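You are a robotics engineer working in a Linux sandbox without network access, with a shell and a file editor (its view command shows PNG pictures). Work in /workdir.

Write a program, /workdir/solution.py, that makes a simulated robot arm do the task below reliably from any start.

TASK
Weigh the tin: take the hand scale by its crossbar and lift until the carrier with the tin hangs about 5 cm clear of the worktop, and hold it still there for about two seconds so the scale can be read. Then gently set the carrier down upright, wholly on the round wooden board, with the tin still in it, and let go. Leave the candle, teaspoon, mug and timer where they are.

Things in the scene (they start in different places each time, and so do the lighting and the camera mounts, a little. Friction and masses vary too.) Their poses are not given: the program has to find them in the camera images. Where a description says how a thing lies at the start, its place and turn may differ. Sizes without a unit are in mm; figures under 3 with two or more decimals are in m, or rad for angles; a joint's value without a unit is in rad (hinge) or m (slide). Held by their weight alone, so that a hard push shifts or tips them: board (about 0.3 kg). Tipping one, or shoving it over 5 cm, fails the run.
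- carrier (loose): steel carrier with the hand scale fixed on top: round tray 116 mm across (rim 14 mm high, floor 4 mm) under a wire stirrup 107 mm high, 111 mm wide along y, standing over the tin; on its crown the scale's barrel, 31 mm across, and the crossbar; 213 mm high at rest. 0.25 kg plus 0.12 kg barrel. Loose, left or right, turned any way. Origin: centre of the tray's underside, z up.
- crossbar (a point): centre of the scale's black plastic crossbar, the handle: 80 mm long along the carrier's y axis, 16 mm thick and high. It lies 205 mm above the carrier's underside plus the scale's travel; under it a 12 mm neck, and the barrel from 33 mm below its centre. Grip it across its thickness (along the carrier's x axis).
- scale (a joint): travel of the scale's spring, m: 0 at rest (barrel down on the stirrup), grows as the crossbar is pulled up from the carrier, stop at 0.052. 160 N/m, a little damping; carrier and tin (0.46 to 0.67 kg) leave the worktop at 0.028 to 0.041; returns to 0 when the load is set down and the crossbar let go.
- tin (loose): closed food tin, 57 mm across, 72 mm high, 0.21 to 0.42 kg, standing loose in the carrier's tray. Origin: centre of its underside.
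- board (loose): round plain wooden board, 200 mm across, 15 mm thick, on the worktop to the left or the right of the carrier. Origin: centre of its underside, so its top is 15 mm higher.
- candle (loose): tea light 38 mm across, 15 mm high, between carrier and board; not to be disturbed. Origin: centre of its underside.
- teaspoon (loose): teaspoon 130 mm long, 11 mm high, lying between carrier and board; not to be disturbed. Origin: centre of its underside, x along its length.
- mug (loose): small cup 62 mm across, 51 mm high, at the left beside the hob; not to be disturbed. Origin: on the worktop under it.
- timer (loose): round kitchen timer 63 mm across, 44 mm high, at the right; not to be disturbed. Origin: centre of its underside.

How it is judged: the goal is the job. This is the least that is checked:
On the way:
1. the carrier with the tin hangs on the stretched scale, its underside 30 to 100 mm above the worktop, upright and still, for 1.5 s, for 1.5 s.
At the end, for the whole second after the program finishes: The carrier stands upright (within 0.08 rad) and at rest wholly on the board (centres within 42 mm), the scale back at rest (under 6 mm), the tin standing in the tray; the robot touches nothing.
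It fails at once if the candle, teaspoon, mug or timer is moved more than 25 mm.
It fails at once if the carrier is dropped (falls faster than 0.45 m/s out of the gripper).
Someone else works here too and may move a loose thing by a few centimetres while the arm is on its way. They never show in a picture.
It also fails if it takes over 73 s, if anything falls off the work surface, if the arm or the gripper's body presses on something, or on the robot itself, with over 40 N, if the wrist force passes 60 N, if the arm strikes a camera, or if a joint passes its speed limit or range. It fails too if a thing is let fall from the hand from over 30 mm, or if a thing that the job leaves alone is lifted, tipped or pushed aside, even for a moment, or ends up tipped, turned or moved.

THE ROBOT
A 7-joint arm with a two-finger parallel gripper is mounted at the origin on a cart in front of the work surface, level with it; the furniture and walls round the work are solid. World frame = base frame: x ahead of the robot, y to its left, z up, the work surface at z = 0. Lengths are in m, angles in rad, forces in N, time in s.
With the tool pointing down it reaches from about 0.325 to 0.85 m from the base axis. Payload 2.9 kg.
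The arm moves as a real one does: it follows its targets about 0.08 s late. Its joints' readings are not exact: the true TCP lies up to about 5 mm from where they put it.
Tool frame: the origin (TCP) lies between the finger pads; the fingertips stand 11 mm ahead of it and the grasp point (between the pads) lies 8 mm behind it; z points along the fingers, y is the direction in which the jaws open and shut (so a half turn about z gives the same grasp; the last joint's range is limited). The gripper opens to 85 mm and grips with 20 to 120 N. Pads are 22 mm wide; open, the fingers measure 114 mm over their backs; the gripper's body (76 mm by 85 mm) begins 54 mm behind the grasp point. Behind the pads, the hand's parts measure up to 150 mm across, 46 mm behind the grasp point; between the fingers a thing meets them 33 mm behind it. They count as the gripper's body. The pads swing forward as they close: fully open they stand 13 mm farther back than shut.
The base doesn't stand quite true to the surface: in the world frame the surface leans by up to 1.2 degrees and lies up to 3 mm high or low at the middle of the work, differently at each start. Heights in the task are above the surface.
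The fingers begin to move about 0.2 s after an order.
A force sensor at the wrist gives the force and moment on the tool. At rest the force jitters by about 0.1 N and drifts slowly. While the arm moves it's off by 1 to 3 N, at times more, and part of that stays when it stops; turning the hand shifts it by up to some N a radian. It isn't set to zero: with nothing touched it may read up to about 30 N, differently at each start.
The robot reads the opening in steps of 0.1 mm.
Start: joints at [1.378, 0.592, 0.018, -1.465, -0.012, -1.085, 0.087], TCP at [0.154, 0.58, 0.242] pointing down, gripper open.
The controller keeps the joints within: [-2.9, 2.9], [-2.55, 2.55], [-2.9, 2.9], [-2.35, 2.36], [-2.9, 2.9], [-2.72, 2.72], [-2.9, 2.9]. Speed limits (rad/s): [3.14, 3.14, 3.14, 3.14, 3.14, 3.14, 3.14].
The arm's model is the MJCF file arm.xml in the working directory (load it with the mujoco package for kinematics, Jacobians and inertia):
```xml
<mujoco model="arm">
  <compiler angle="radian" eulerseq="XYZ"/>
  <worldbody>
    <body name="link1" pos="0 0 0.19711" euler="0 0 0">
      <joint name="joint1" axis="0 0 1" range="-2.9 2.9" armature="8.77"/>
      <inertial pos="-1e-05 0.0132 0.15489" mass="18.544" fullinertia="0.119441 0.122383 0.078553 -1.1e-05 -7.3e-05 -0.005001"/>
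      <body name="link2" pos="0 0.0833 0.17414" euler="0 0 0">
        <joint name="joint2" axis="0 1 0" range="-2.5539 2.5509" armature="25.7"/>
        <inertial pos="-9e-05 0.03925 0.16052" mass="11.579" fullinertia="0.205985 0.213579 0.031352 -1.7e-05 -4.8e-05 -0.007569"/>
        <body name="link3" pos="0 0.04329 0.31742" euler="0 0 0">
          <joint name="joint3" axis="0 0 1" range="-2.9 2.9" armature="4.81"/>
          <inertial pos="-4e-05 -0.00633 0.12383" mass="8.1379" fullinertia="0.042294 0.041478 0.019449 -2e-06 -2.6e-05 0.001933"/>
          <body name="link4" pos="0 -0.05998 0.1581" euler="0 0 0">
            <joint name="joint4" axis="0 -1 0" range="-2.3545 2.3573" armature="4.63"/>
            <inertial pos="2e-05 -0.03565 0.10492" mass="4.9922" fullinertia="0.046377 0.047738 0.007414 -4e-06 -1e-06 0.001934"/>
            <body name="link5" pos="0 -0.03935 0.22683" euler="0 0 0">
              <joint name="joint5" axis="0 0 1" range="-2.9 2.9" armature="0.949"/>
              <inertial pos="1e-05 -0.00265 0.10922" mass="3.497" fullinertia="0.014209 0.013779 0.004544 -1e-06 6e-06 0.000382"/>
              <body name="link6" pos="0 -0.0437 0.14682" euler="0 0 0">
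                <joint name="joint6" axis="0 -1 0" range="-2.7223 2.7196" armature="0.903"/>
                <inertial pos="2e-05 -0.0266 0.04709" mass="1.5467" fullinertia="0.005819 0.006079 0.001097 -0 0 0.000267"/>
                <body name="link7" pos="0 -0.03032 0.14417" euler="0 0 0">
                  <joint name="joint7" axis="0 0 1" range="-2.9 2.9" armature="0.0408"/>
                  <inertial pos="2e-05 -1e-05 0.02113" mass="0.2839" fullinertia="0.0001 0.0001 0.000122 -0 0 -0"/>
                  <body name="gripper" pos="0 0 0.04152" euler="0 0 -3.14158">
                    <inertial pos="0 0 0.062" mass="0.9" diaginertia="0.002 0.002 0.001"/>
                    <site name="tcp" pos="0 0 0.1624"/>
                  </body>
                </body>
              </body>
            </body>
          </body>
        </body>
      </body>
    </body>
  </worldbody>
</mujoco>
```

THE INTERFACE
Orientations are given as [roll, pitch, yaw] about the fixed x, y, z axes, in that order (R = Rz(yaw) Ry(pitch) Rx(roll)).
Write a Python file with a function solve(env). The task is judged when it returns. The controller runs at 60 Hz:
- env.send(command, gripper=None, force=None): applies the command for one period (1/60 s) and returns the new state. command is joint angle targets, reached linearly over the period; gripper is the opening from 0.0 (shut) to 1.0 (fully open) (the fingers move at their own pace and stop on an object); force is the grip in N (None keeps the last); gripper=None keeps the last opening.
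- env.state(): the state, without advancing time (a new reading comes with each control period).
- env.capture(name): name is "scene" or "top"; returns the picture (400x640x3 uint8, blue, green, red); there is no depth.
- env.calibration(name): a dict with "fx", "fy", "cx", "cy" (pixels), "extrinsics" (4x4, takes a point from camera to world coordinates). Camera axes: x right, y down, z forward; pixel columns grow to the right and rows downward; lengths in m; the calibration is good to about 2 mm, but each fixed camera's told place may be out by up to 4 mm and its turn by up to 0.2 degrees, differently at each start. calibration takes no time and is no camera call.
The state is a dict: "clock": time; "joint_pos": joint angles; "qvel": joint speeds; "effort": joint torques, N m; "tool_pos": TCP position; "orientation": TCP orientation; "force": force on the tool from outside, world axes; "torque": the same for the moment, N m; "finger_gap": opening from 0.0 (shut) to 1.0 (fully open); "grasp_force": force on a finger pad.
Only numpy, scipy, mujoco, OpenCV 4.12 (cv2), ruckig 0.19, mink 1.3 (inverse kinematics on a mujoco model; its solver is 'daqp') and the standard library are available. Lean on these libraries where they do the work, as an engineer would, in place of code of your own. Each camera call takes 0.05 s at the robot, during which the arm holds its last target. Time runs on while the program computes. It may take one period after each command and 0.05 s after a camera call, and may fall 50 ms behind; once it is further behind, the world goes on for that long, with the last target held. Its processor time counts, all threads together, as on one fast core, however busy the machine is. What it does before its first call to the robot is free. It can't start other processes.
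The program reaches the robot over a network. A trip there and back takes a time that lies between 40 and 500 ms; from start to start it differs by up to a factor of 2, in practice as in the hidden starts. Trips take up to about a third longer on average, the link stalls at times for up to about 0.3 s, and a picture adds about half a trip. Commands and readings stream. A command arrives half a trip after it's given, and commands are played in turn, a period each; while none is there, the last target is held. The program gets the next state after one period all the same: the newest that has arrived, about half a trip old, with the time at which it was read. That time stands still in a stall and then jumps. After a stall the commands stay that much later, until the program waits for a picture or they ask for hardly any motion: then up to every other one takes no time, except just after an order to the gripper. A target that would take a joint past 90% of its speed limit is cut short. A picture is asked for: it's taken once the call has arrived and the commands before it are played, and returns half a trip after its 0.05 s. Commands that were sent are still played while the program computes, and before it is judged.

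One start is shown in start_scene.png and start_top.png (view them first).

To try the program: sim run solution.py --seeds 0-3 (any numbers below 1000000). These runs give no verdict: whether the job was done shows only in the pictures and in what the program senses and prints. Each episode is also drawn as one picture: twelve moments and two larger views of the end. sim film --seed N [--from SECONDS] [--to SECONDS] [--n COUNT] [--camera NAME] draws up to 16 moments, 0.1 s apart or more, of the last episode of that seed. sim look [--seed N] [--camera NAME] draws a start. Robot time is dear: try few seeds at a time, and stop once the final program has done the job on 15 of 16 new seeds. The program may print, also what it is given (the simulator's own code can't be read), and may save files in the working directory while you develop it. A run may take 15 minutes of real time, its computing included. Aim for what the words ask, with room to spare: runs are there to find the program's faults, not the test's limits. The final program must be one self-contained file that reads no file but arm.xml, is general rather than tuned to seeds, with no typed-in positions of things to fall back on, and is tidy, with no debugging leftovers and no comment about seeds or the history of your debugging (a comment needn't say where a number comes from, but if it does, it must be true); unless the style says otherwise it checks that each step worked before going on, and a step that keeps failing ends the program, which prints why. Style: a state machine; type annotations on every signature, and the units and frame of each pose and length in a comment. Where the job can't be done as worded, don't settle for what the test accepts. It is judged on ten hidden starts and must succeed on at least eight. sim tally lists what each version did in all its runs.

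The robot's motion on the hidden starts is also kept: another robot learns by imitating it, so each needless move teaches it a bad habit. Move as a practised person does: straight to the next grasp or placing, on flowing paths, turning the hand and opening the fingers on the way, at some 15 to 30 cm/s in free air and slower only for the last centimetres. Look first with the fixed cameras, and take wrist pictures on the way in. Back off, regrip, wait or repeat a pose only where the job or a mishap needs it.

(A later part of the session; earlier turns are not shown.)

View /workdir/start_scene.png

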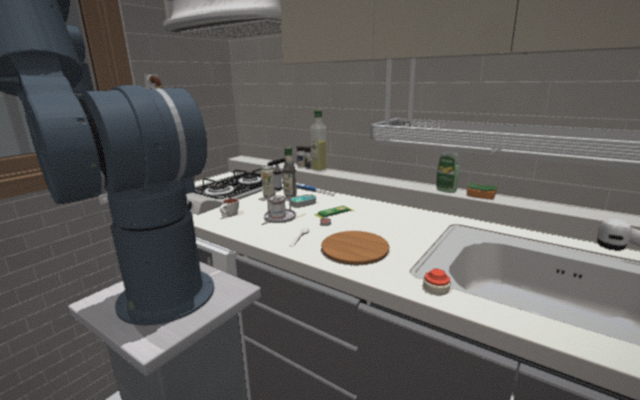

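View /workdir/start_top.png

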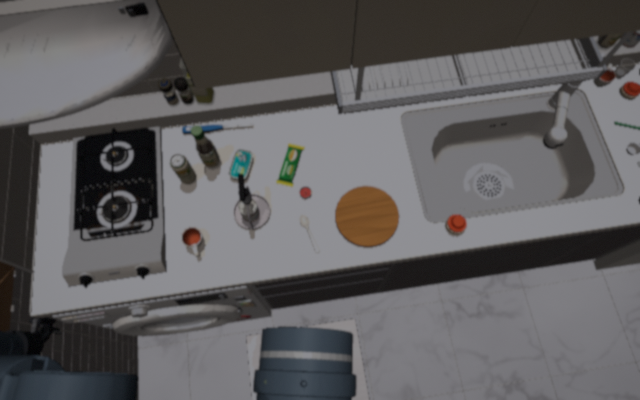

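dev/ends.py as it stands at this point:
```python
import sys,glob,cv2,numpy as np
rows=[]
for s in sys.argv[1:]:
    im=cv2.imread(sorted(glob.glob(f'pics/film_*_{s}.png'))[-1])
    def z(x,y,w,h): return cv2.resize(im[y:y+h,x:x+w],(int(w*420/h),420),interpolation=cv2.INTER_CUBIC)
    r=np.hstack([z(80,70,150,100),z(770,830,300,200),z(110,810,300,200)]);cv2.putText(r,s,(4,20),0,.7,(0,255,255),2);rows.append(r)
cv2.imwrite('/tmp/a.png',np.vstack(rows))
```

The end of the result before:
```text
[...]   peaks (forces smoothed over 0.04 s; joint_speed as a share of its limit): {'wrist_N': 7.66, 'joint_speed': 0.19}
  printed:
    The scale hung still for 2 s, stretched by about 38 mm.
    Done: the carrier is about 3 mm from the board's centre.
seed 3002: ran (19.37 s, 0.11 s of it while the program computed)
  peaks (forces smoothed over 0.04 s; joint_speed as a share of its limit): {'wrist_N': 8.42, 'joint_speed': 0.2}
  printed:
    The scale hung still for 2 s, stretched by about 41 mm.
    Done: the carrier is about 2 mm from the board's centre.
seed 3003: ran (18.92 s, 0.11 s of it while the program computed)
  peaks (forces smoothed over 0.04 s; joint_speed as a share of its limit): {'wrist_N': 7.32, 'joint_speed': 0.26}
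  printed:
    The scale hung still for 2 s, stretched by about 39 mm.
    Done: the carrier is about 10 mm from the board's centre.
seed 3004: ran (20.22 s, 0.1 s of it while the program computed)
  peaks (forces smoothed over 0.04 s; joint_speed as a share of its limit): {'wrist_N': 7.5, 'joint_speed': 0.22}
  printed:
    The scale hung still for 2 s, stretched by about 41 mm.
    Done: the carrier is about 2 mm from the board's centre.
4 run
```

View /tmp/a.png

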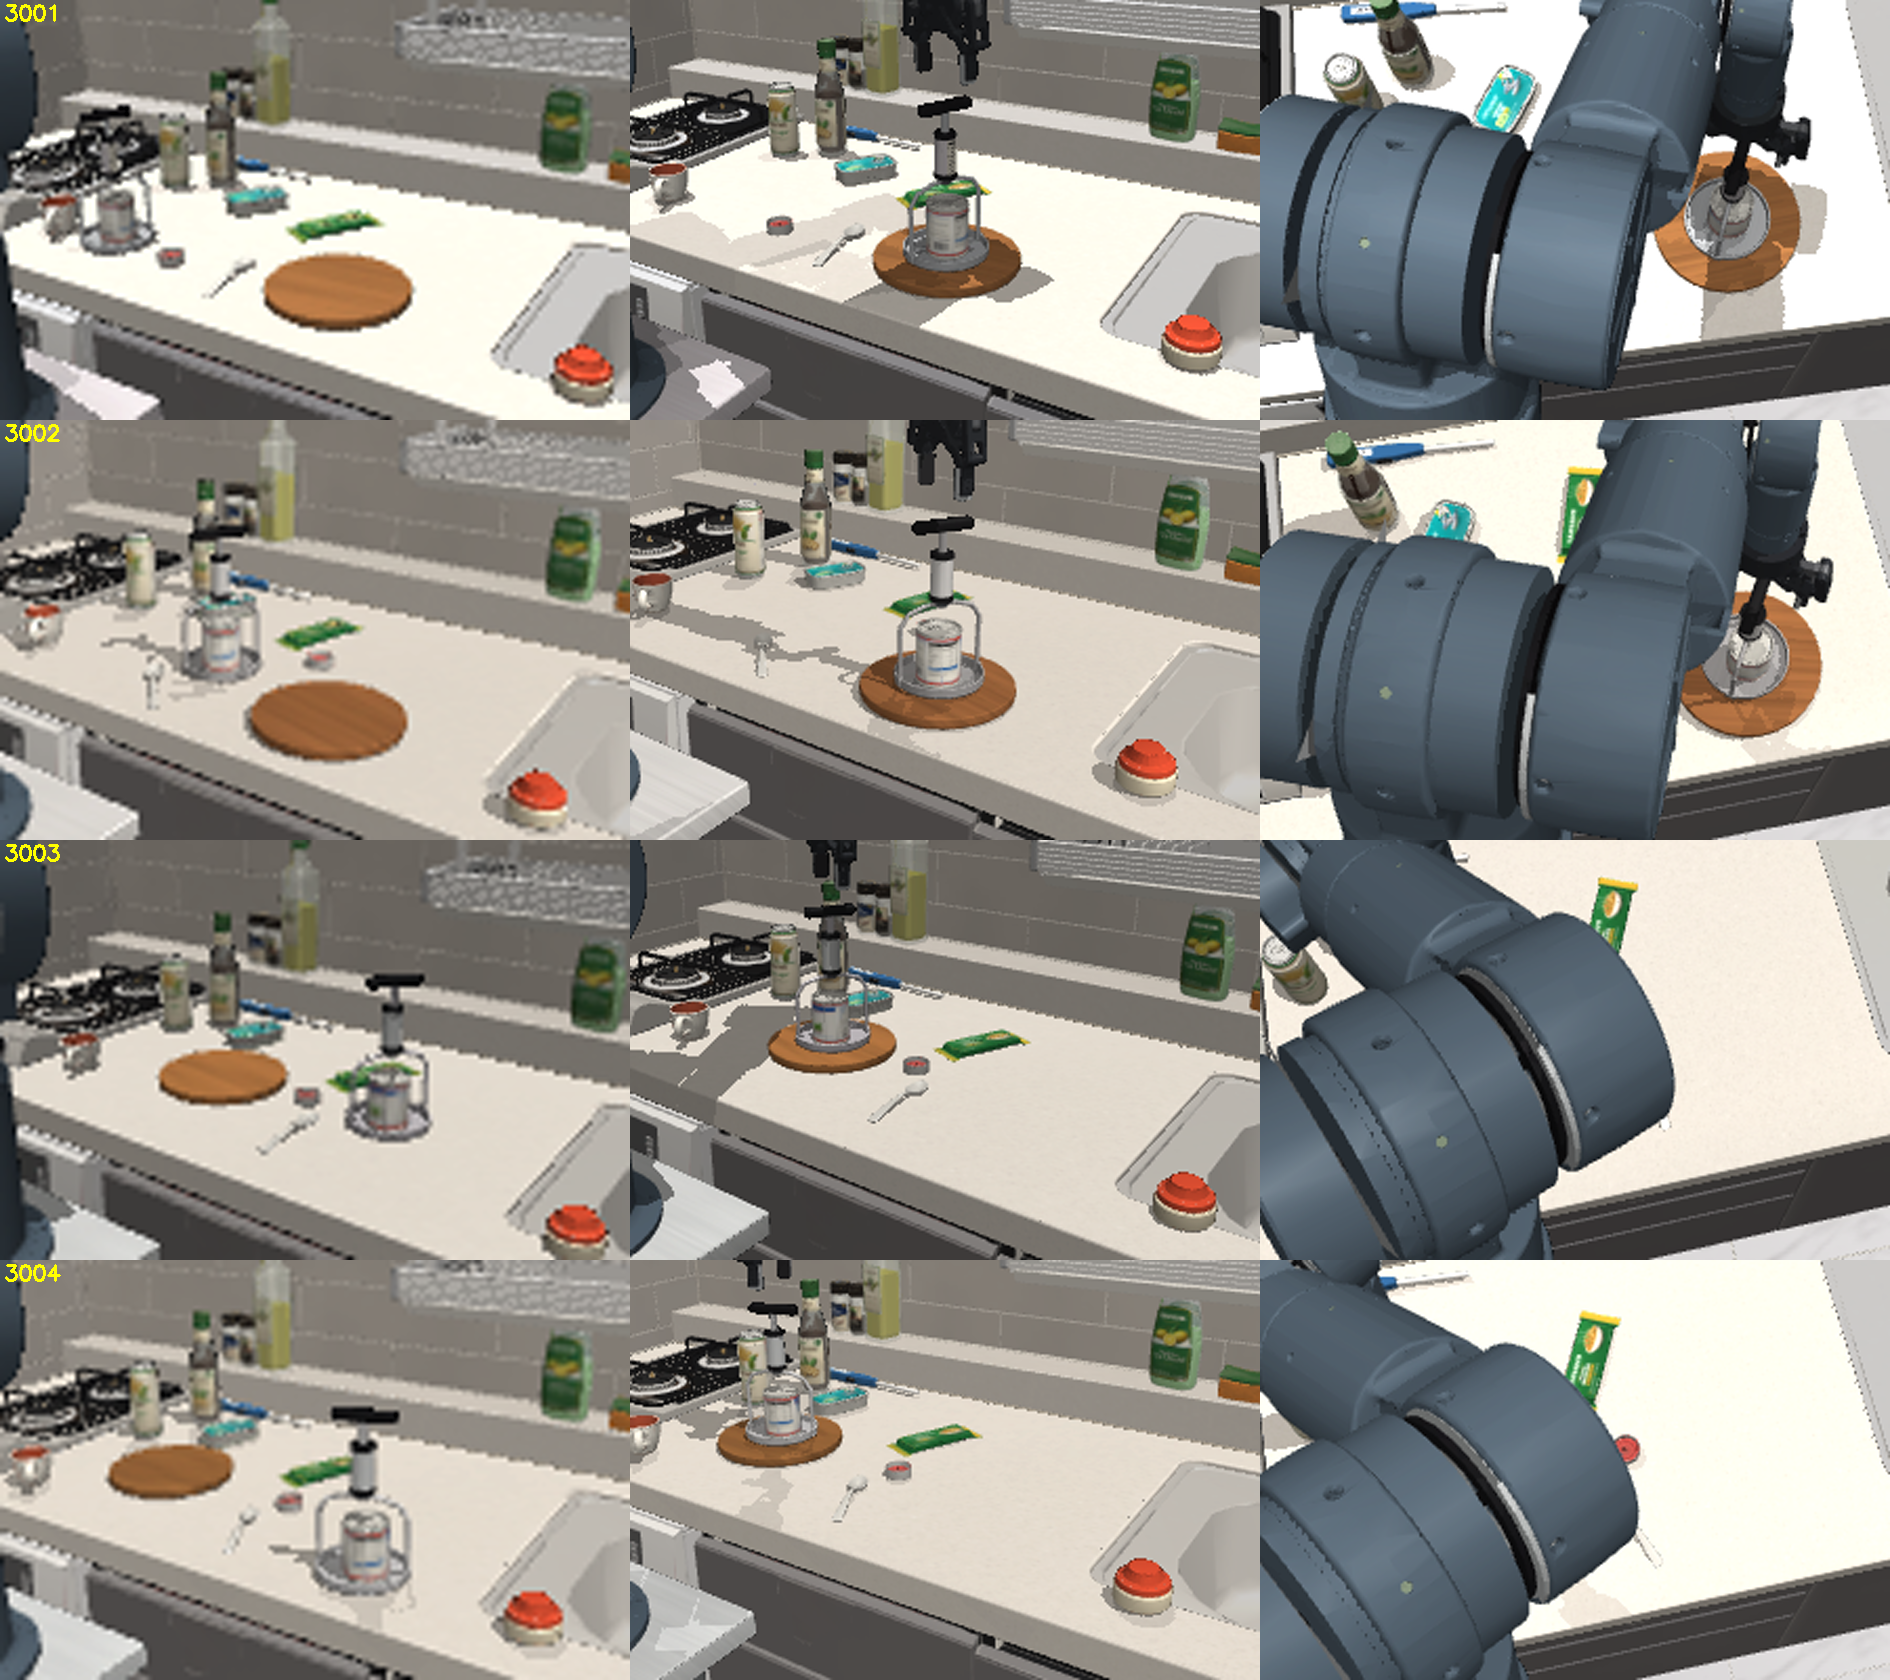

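```bash
cd /workdir; sim run solution.py --seeds 3005-3008 | grep -v drawn; python dev/ends.py 3005 3006 3007 3008
```

View /tmp/a.png

```text
seed 3005: ran (23.95 s, 0.13 s of it while the program computed)
  peaks (forces smoothed over 0.04 s; joint_speed as a share of its limit): {'wrist_N': 8.3, 'joint_speed': 0.21}; upsets: ['board was moved 35 mm at 14.4 s']
  printed:
    The scale hung still for 2 s, stretched by about 34 mm.
    Trying again: the tray has landed too near the board's edge.
    Done: the carrier is about 12 mm from the board's centre.
seed 3006: ran (23.29 s, 0.12 s of it while the program computed)
  peaks (forces smoothed over 0.04 s; joint_speed as a share of its limit): {'wrist_N': 6.04, 'joint_speed': 0.19}; upsets: ['board was moved 27 mm at 14.5 s']
  printed:
    The scale hung still for 2 s, stretched by about 28 mm.
    Trying again: the tray has landed too near the board's edge.
    Done: the carrier is about 5 mm from the board's centre.
seed 3007: ran (18.18 s, 0.35 s of it while the program computed)
  peaks (forces smoothed over 0.04 s; joint_speed as a share of its limit): {'wrist_N': 6.48, 'joint_speed': 0.19}
  printed:
    The scale hung still for 2 s, stretched by about 34 mm.
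    Done: the carrier is about 6 mm from the board's centre.
seed 3008: ran (24.09 s, 0.09 s of it while the program computed)
  peaks (forces smoothed over 0.04 s; joint_speed as a share of its limit): {'wrist_N': 7.29, 'joint_speed': 0.21}; upsets: ['board was moved 26 mm at 15.3 s']
  printed:
    The scale hung still for 2 s, stretched by about 33 mm.
    Trying again: the tray has landed too near the board's edge.
    Done: the carrier is about 4 mm from the board's centre.
4 run
```

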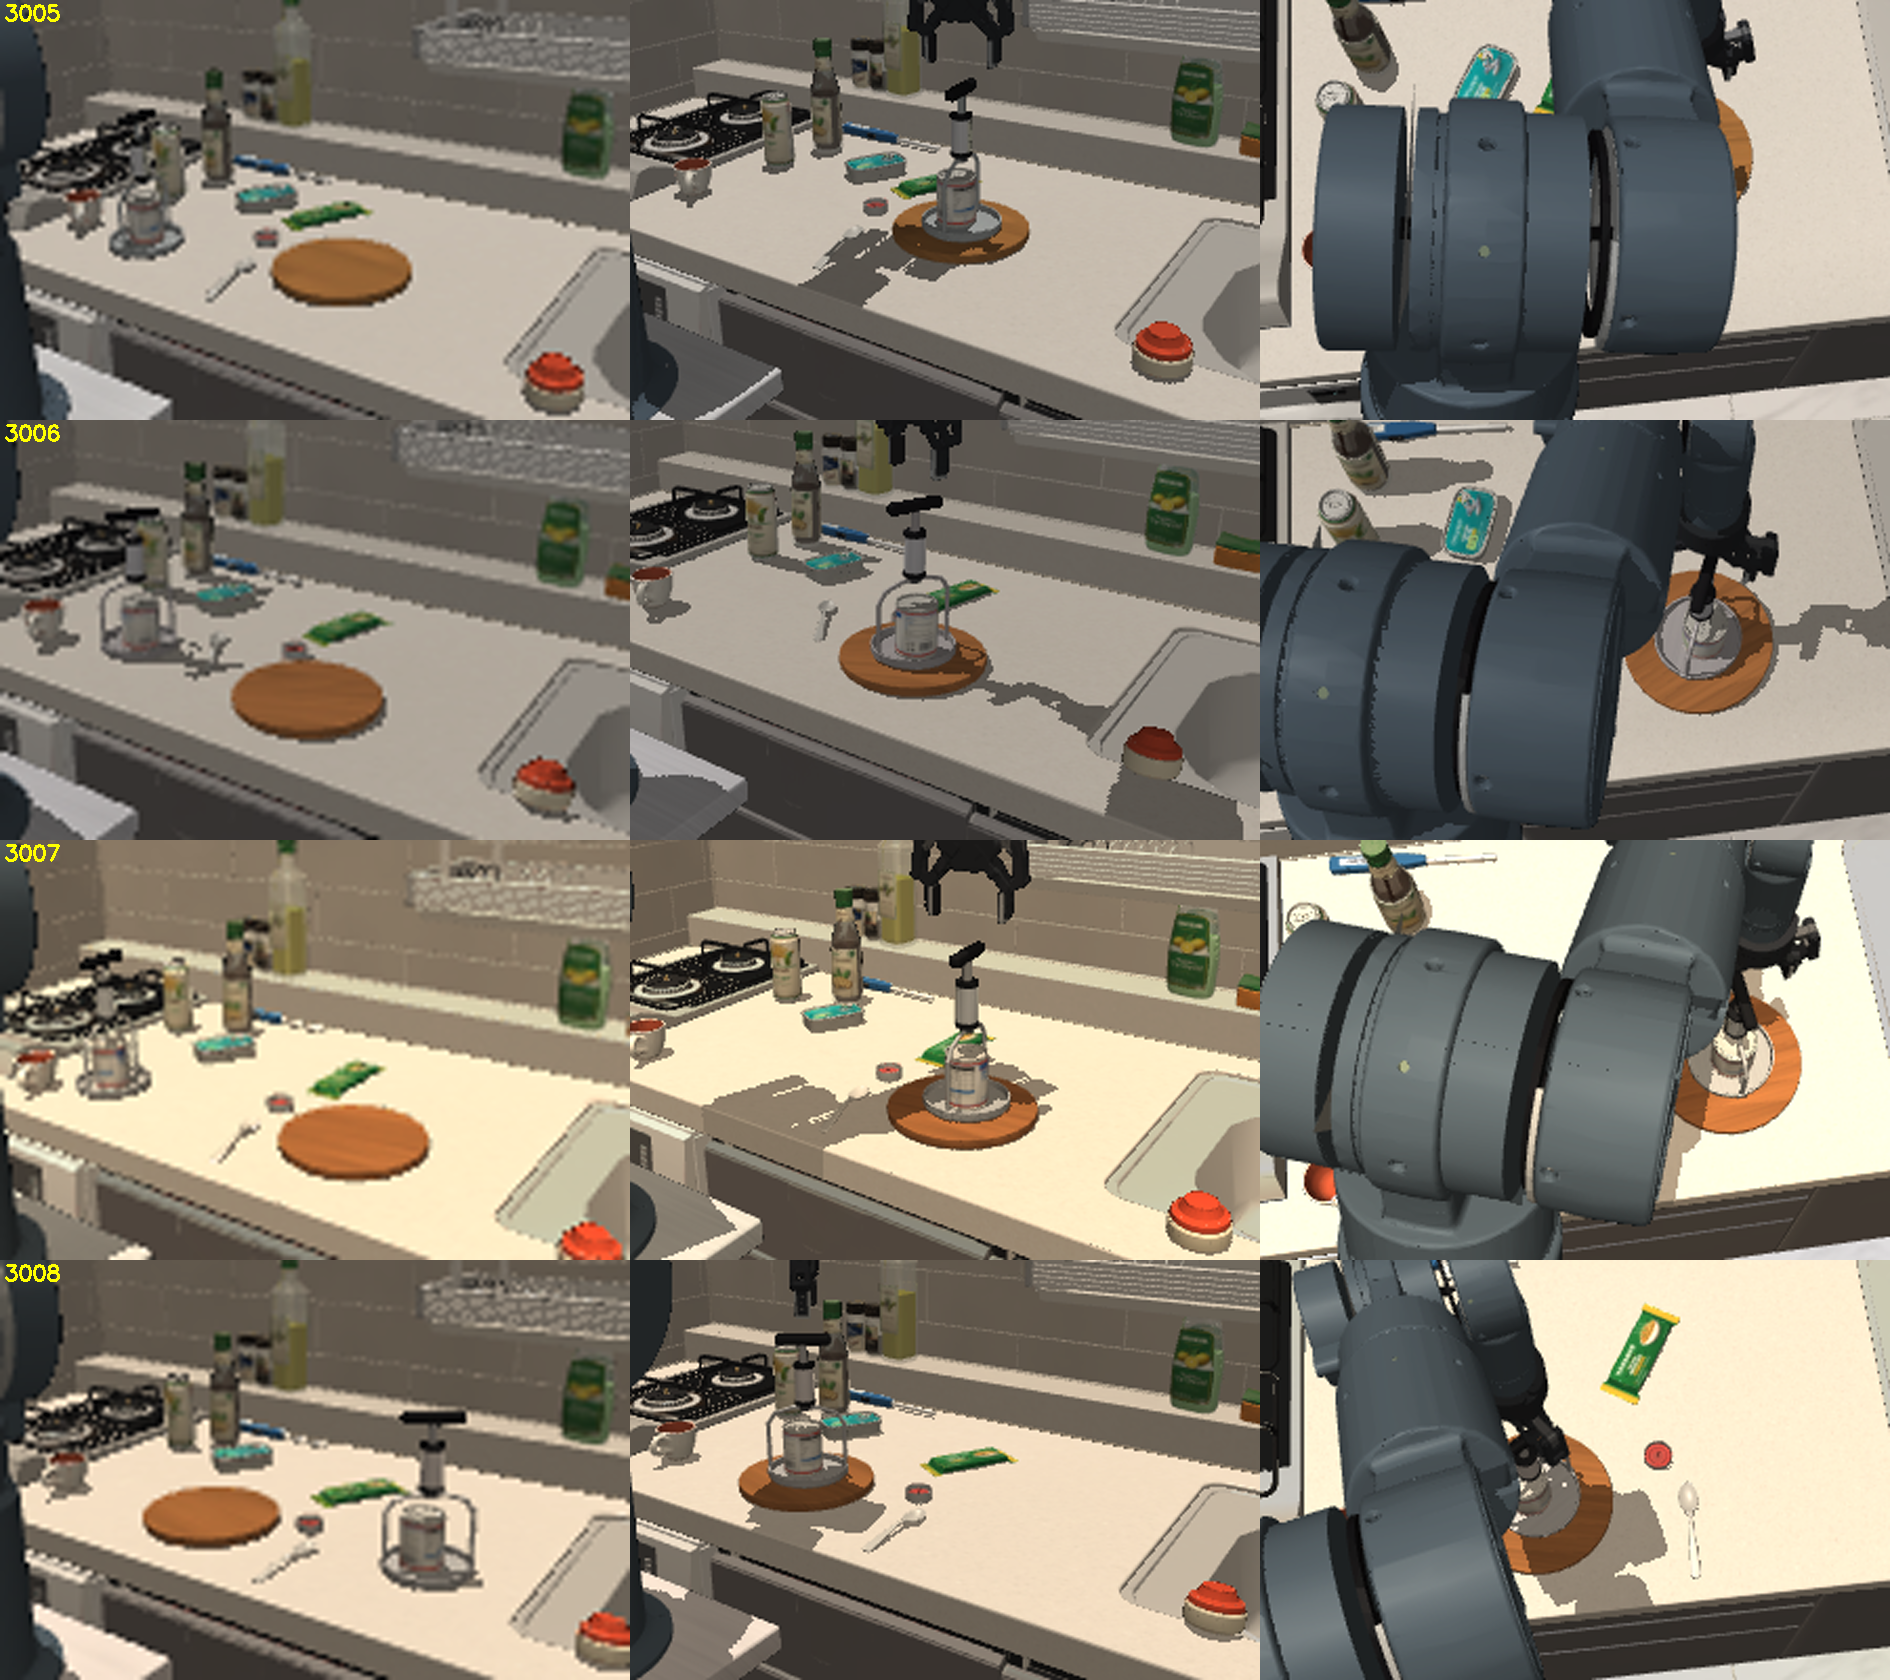

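```bash
cd /workdir; sim run solution.py --seeds 3009-3012 | grep -v drawn; python dev/ends.py 3009 3010 3011 3012
```

View /tmp/a.png

```text
seed 3009: ran (18.62 s, 0.1 s of it while the program computed)
  peaks (forces smoothed over 0.04 s; joint_speed as a share of its limit): {'wrist_N': 7.99, 'joint_speed': 0.21}; upsets: ['board was moved 21 mm at 2.8 s']
  printed:
    The scale hung still for 2 s, stretched by about 38 mm.
    The board is 19 mm from where it was.
    Done: the carrier is about 7 mm from the board's centre.
seed 3010: ran (19.88 s, 0.12 s of it while the program computed)
  peaks (forces smoothed over 0.04 s; joint_speed as a share of its limit): {'wrist_N': 8.53, 'joint_speed': 0.24}; upsets: ['board was moved 18 mm at 13.3 s']
  printed:
    The scale hung still for 2 s, stretched by about 39 mm.
    The board is 19 mm from where it was.
    Done: the carrier is about 5 mm from the board's centre.
seed 3011: ran (20.33 s, 0.1 s of it while the program computed)
  peaks (forces smoothed over 0.04 s; joint_speed as a share of its limit): {'wrist_N': 8.64, 'joint_speed': 0.21}; upsets: ['board was moved 27 mm at 2.6 s']
  printed:
    The scale hung still for 2 s, stretched by about 33 mm.
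    The board is 27 mm from where it was.
    Done: the carrier is about 1 mm from the board's centre.
seed 3012: ran (16.89 s, 0.09 s of it while the program computed)
  peaks (forces smoothed over 0.04 s; joint_speed as a share of its limit): {'wrist_N': 6.61, 'joint_speed': 0.22}
  printed:
    The scale hung still for 2 s, stretched by about 32 mm.
    Done: the carrier is about 14 mm from the board's centre.
4 run
```

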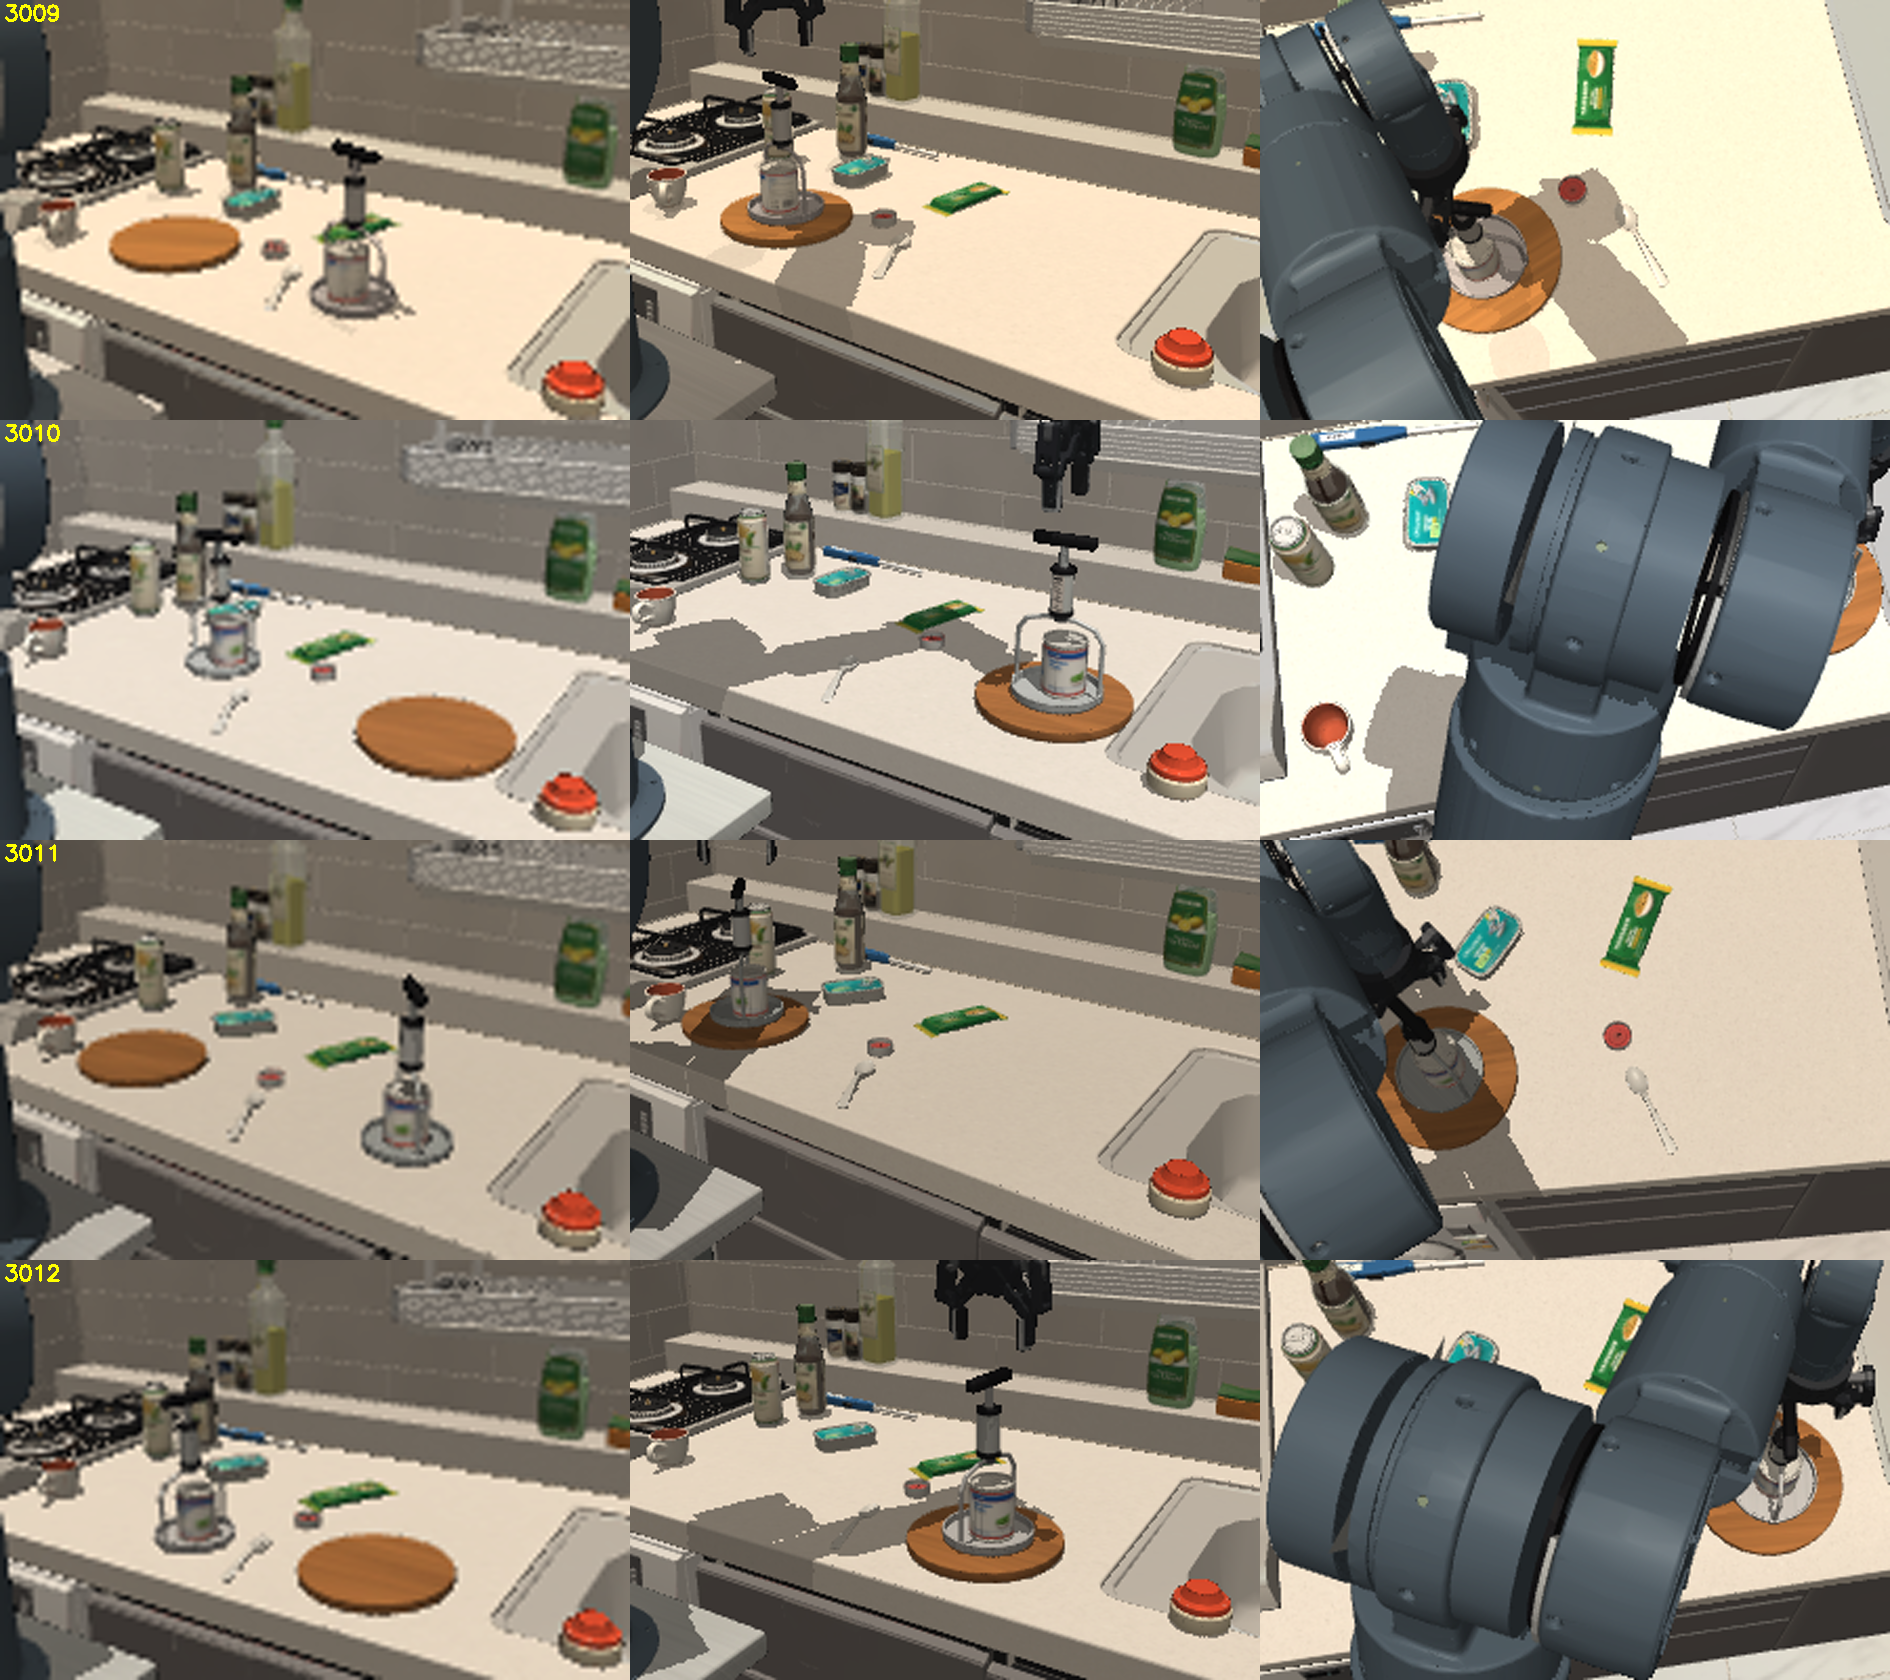

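```bash
cd /workdir; sim run solution.py --seeds 3013-3016 | grep -v drawn; python dev/ends.py 3013 3014 3015 3016; p=$(sim film --seed 3004 --from 5.5 --to 11.5 --n 16 | awk '{print $2}'); python - $p <<'E'
import sys,cv2,numpy as np
im=cv2.imread(sys.argv[1]);T=[]
for r in range(4):
  for c in range(4):
    t=im[r*225:r*225+225,c*300:c*300+300];z=cv2.resize(t[65:165,130:205],None,fx=3,fy=3,interpolation=cv2.INTER_CUBIC);z[:14,:80]=t[:14,:80];T.append(z)
cv2.imwrite('/tmp/z.png',np.vstack([np.hstack(T[:8]),np.hstack(T[8:])]))
E
md5sum solution.py; sim tally | tail -8; python - <<'E'
import ast
t=ast.parse(open('/workdir/solution.py').read())
print('unannotated',[f.name for f in ast.walk(t) if isinstance(f,ast.FunctionDef) and (f.returns is None or any(a.annotation is None and a.arg!='self' for a in f.args.args))])
names=[n.id for n in ast.walk(t) if isinstance(n,ast.Name) and isinstance(n.ctx,ast.Load)]
print('unused',[n.id for s in t.body if isinstance(s,ast.Assign) for n in ast.walk(s) if isinstance(n,ast.Name) and isinstance(n.ctx,ast.Store) and n.id not in names],[a.name for s in t.body if isinstance(s,(ast.Import,ast.ImportFrom)) for a in s.names if (a.asname or a.name) not in names])
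E
grep -niE 'seed|debug|todo' solution.py
```

View /tmp/a.png

View /tmp/z.png

```text
seed 3013: ran (18.15 s, 0.06 s of it while the program computed)
  peaks (forces smoothed over 0.04 s; joint_speed as a share of its limit): {'wrist_N': 7.22, 'joint_speed': 0.28}
  printed:
    The scale hung still for 2 s, stretched by about 35 mm.
    Done: the carrier is about 5 mm from the board's centre.
seed 3014: ran (18.22 s, 0.13 s of it while the program computed)
  peaks (forces smoothed over 0.04 s; joint_speed as a share of its limit): {'wrist_N': 6.86, 'joint_speed': 0.19}; upsets: ['board was moved 22 mm at 14.0 s']
  printed:
    The scale hung still for 2 s, stretched by about 34 mm.
    Done: the carrier is about 21 mm from the board's centre.
seed 3015: ran (18.45 s, 0.09 s of it while the program computed)
  peaks (forces smoothed over 0.04 s; joint_speed as a share of its limit): {'wrist_N': 7.95, 'joint_speed': 0.29}; upsets: ['board was moved 17 mm at 11.6 s']
  printed:
    The scale hung still for 2 s, stretched by about 38 mm.
    The board is 17 mm from where it was.
    Done: the carrier is about 9 mm from the board's centre.
seed 3016: ran (24.07 s, 0.07 s of it while the program computed)
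  peaks (forces smoothed over 0.04 s; joint_speed as a share of its limit): {'wrist_N': 7.9, 'joint_speed': 0.21}; upsets: ['board was moved 30 mm at 15.9 s']
  printed:
    The scale hung still for 2 s, stretched by about 40 mm.
    Trying again: the tray has landed too near the board's edge.
    Done: the carrier is about 8 mm from the board's centre.
4 run
51aad8c67fd9a0e21d822a4ccc06a660  solution.py
version 5, dev/logged.py: 4 runs, on seeds 16,23,33,58; peak wrist force 9 N, highest fall 0 mm, largest shift of a thing to be left alone 0 mm
version 6, dev/injected.py: 2 runs, on seeds 19-20; peak wrist force 8 N, highest fall 0 mm, largest shift of a thing to be left alone 0 mm
version 7, dev/logged.py: 2 runs, on seeds 70-71; peak wrist force 11 N, highest fall 0 mm, largest shift of a thing to be left alone 0 mm
version 8, solution.py: 4 runs, on seeds 1001-1004; peak wrist force 14 N, highest fall 0 mm, largest shift of a thing to be left alone 0 mm
version 9, solution.py: 6 runs, on seeds 70,1004,2001-2004; peak wrist force 34 N, highest fall 0 mm, largest shift of a thing to be left alone 0 mm
version 10, dev/logged.py: 1 runs, on seeds 2002; peak wrist force 34 N, highest fall 0 mm, largest shift of a thing to be left alone 0 mm
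version 11, dev/logged.py: 2 runs, on seeds 1004,2002; peak wrist force 8 N, highest fall 0 mm, largest shift of a thing to be left alone 0 mm
version 12, solution.py as it stands: 16 runs, on seeds 3001-3016; peak wrist force 9 N, highest fall 0 mm, largest shift of a thing to be left alone 0 mm
unannotated []
unused [] ['annotations']
```

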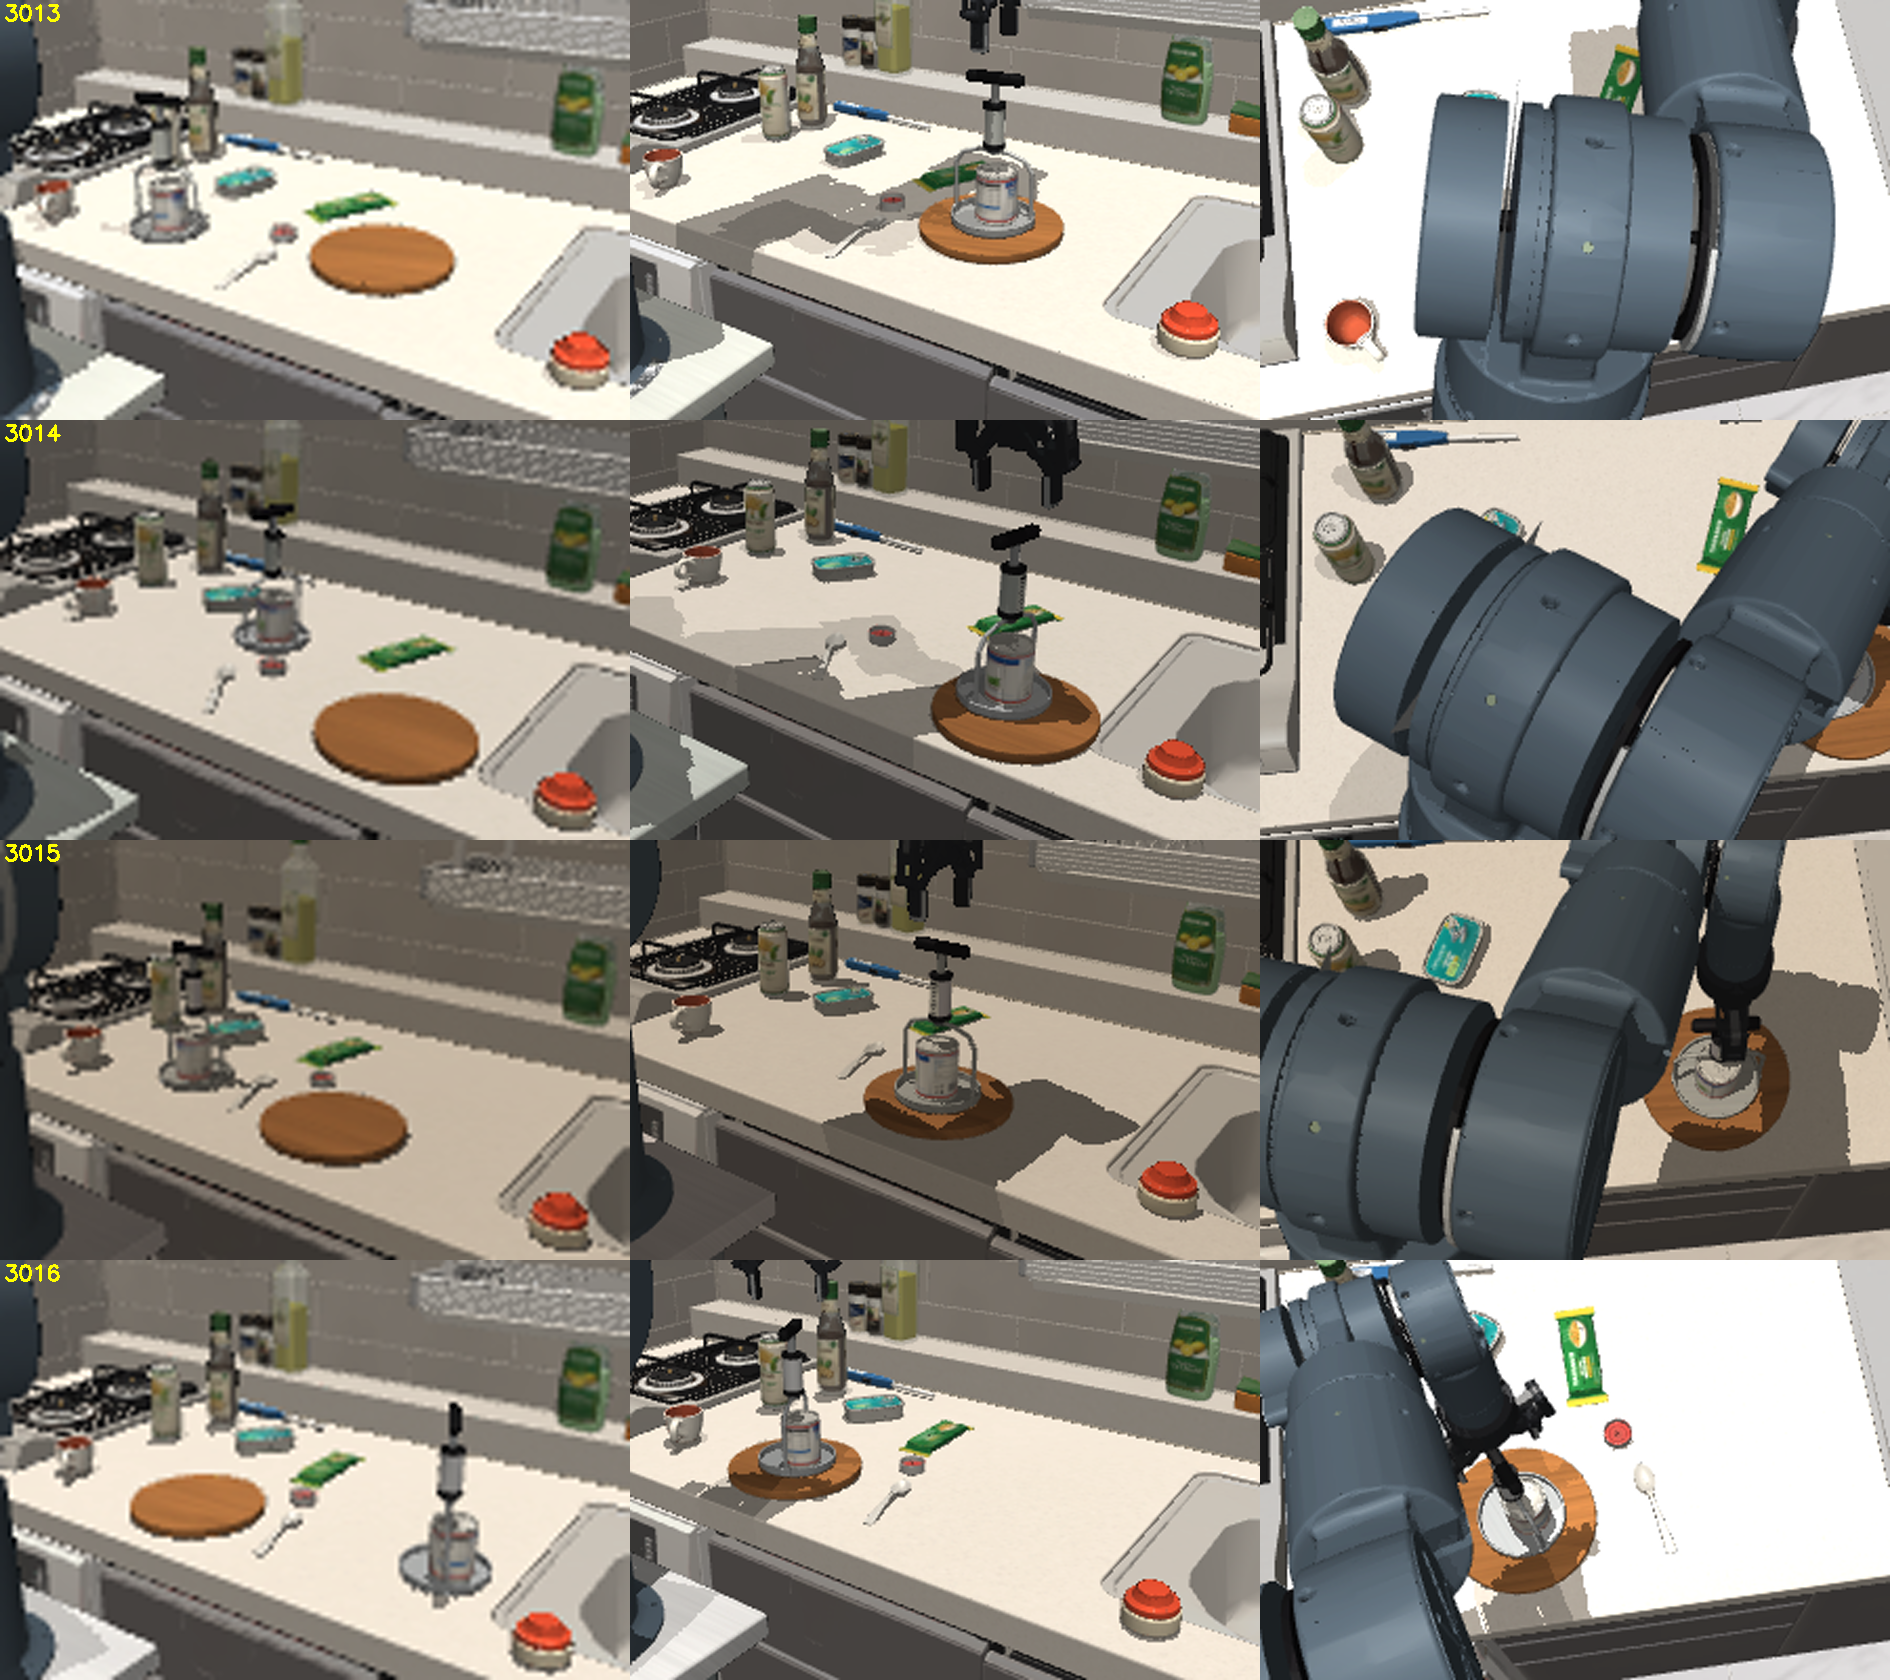

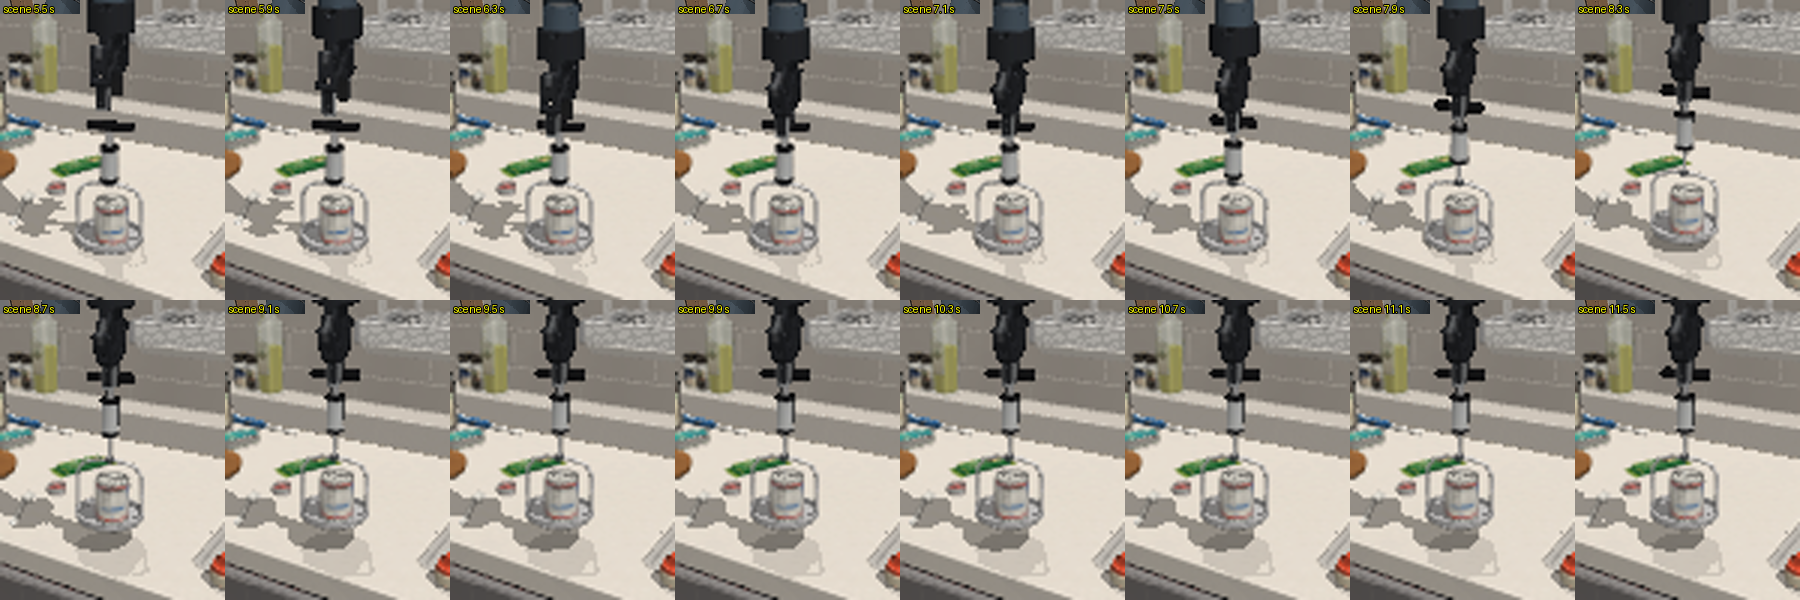

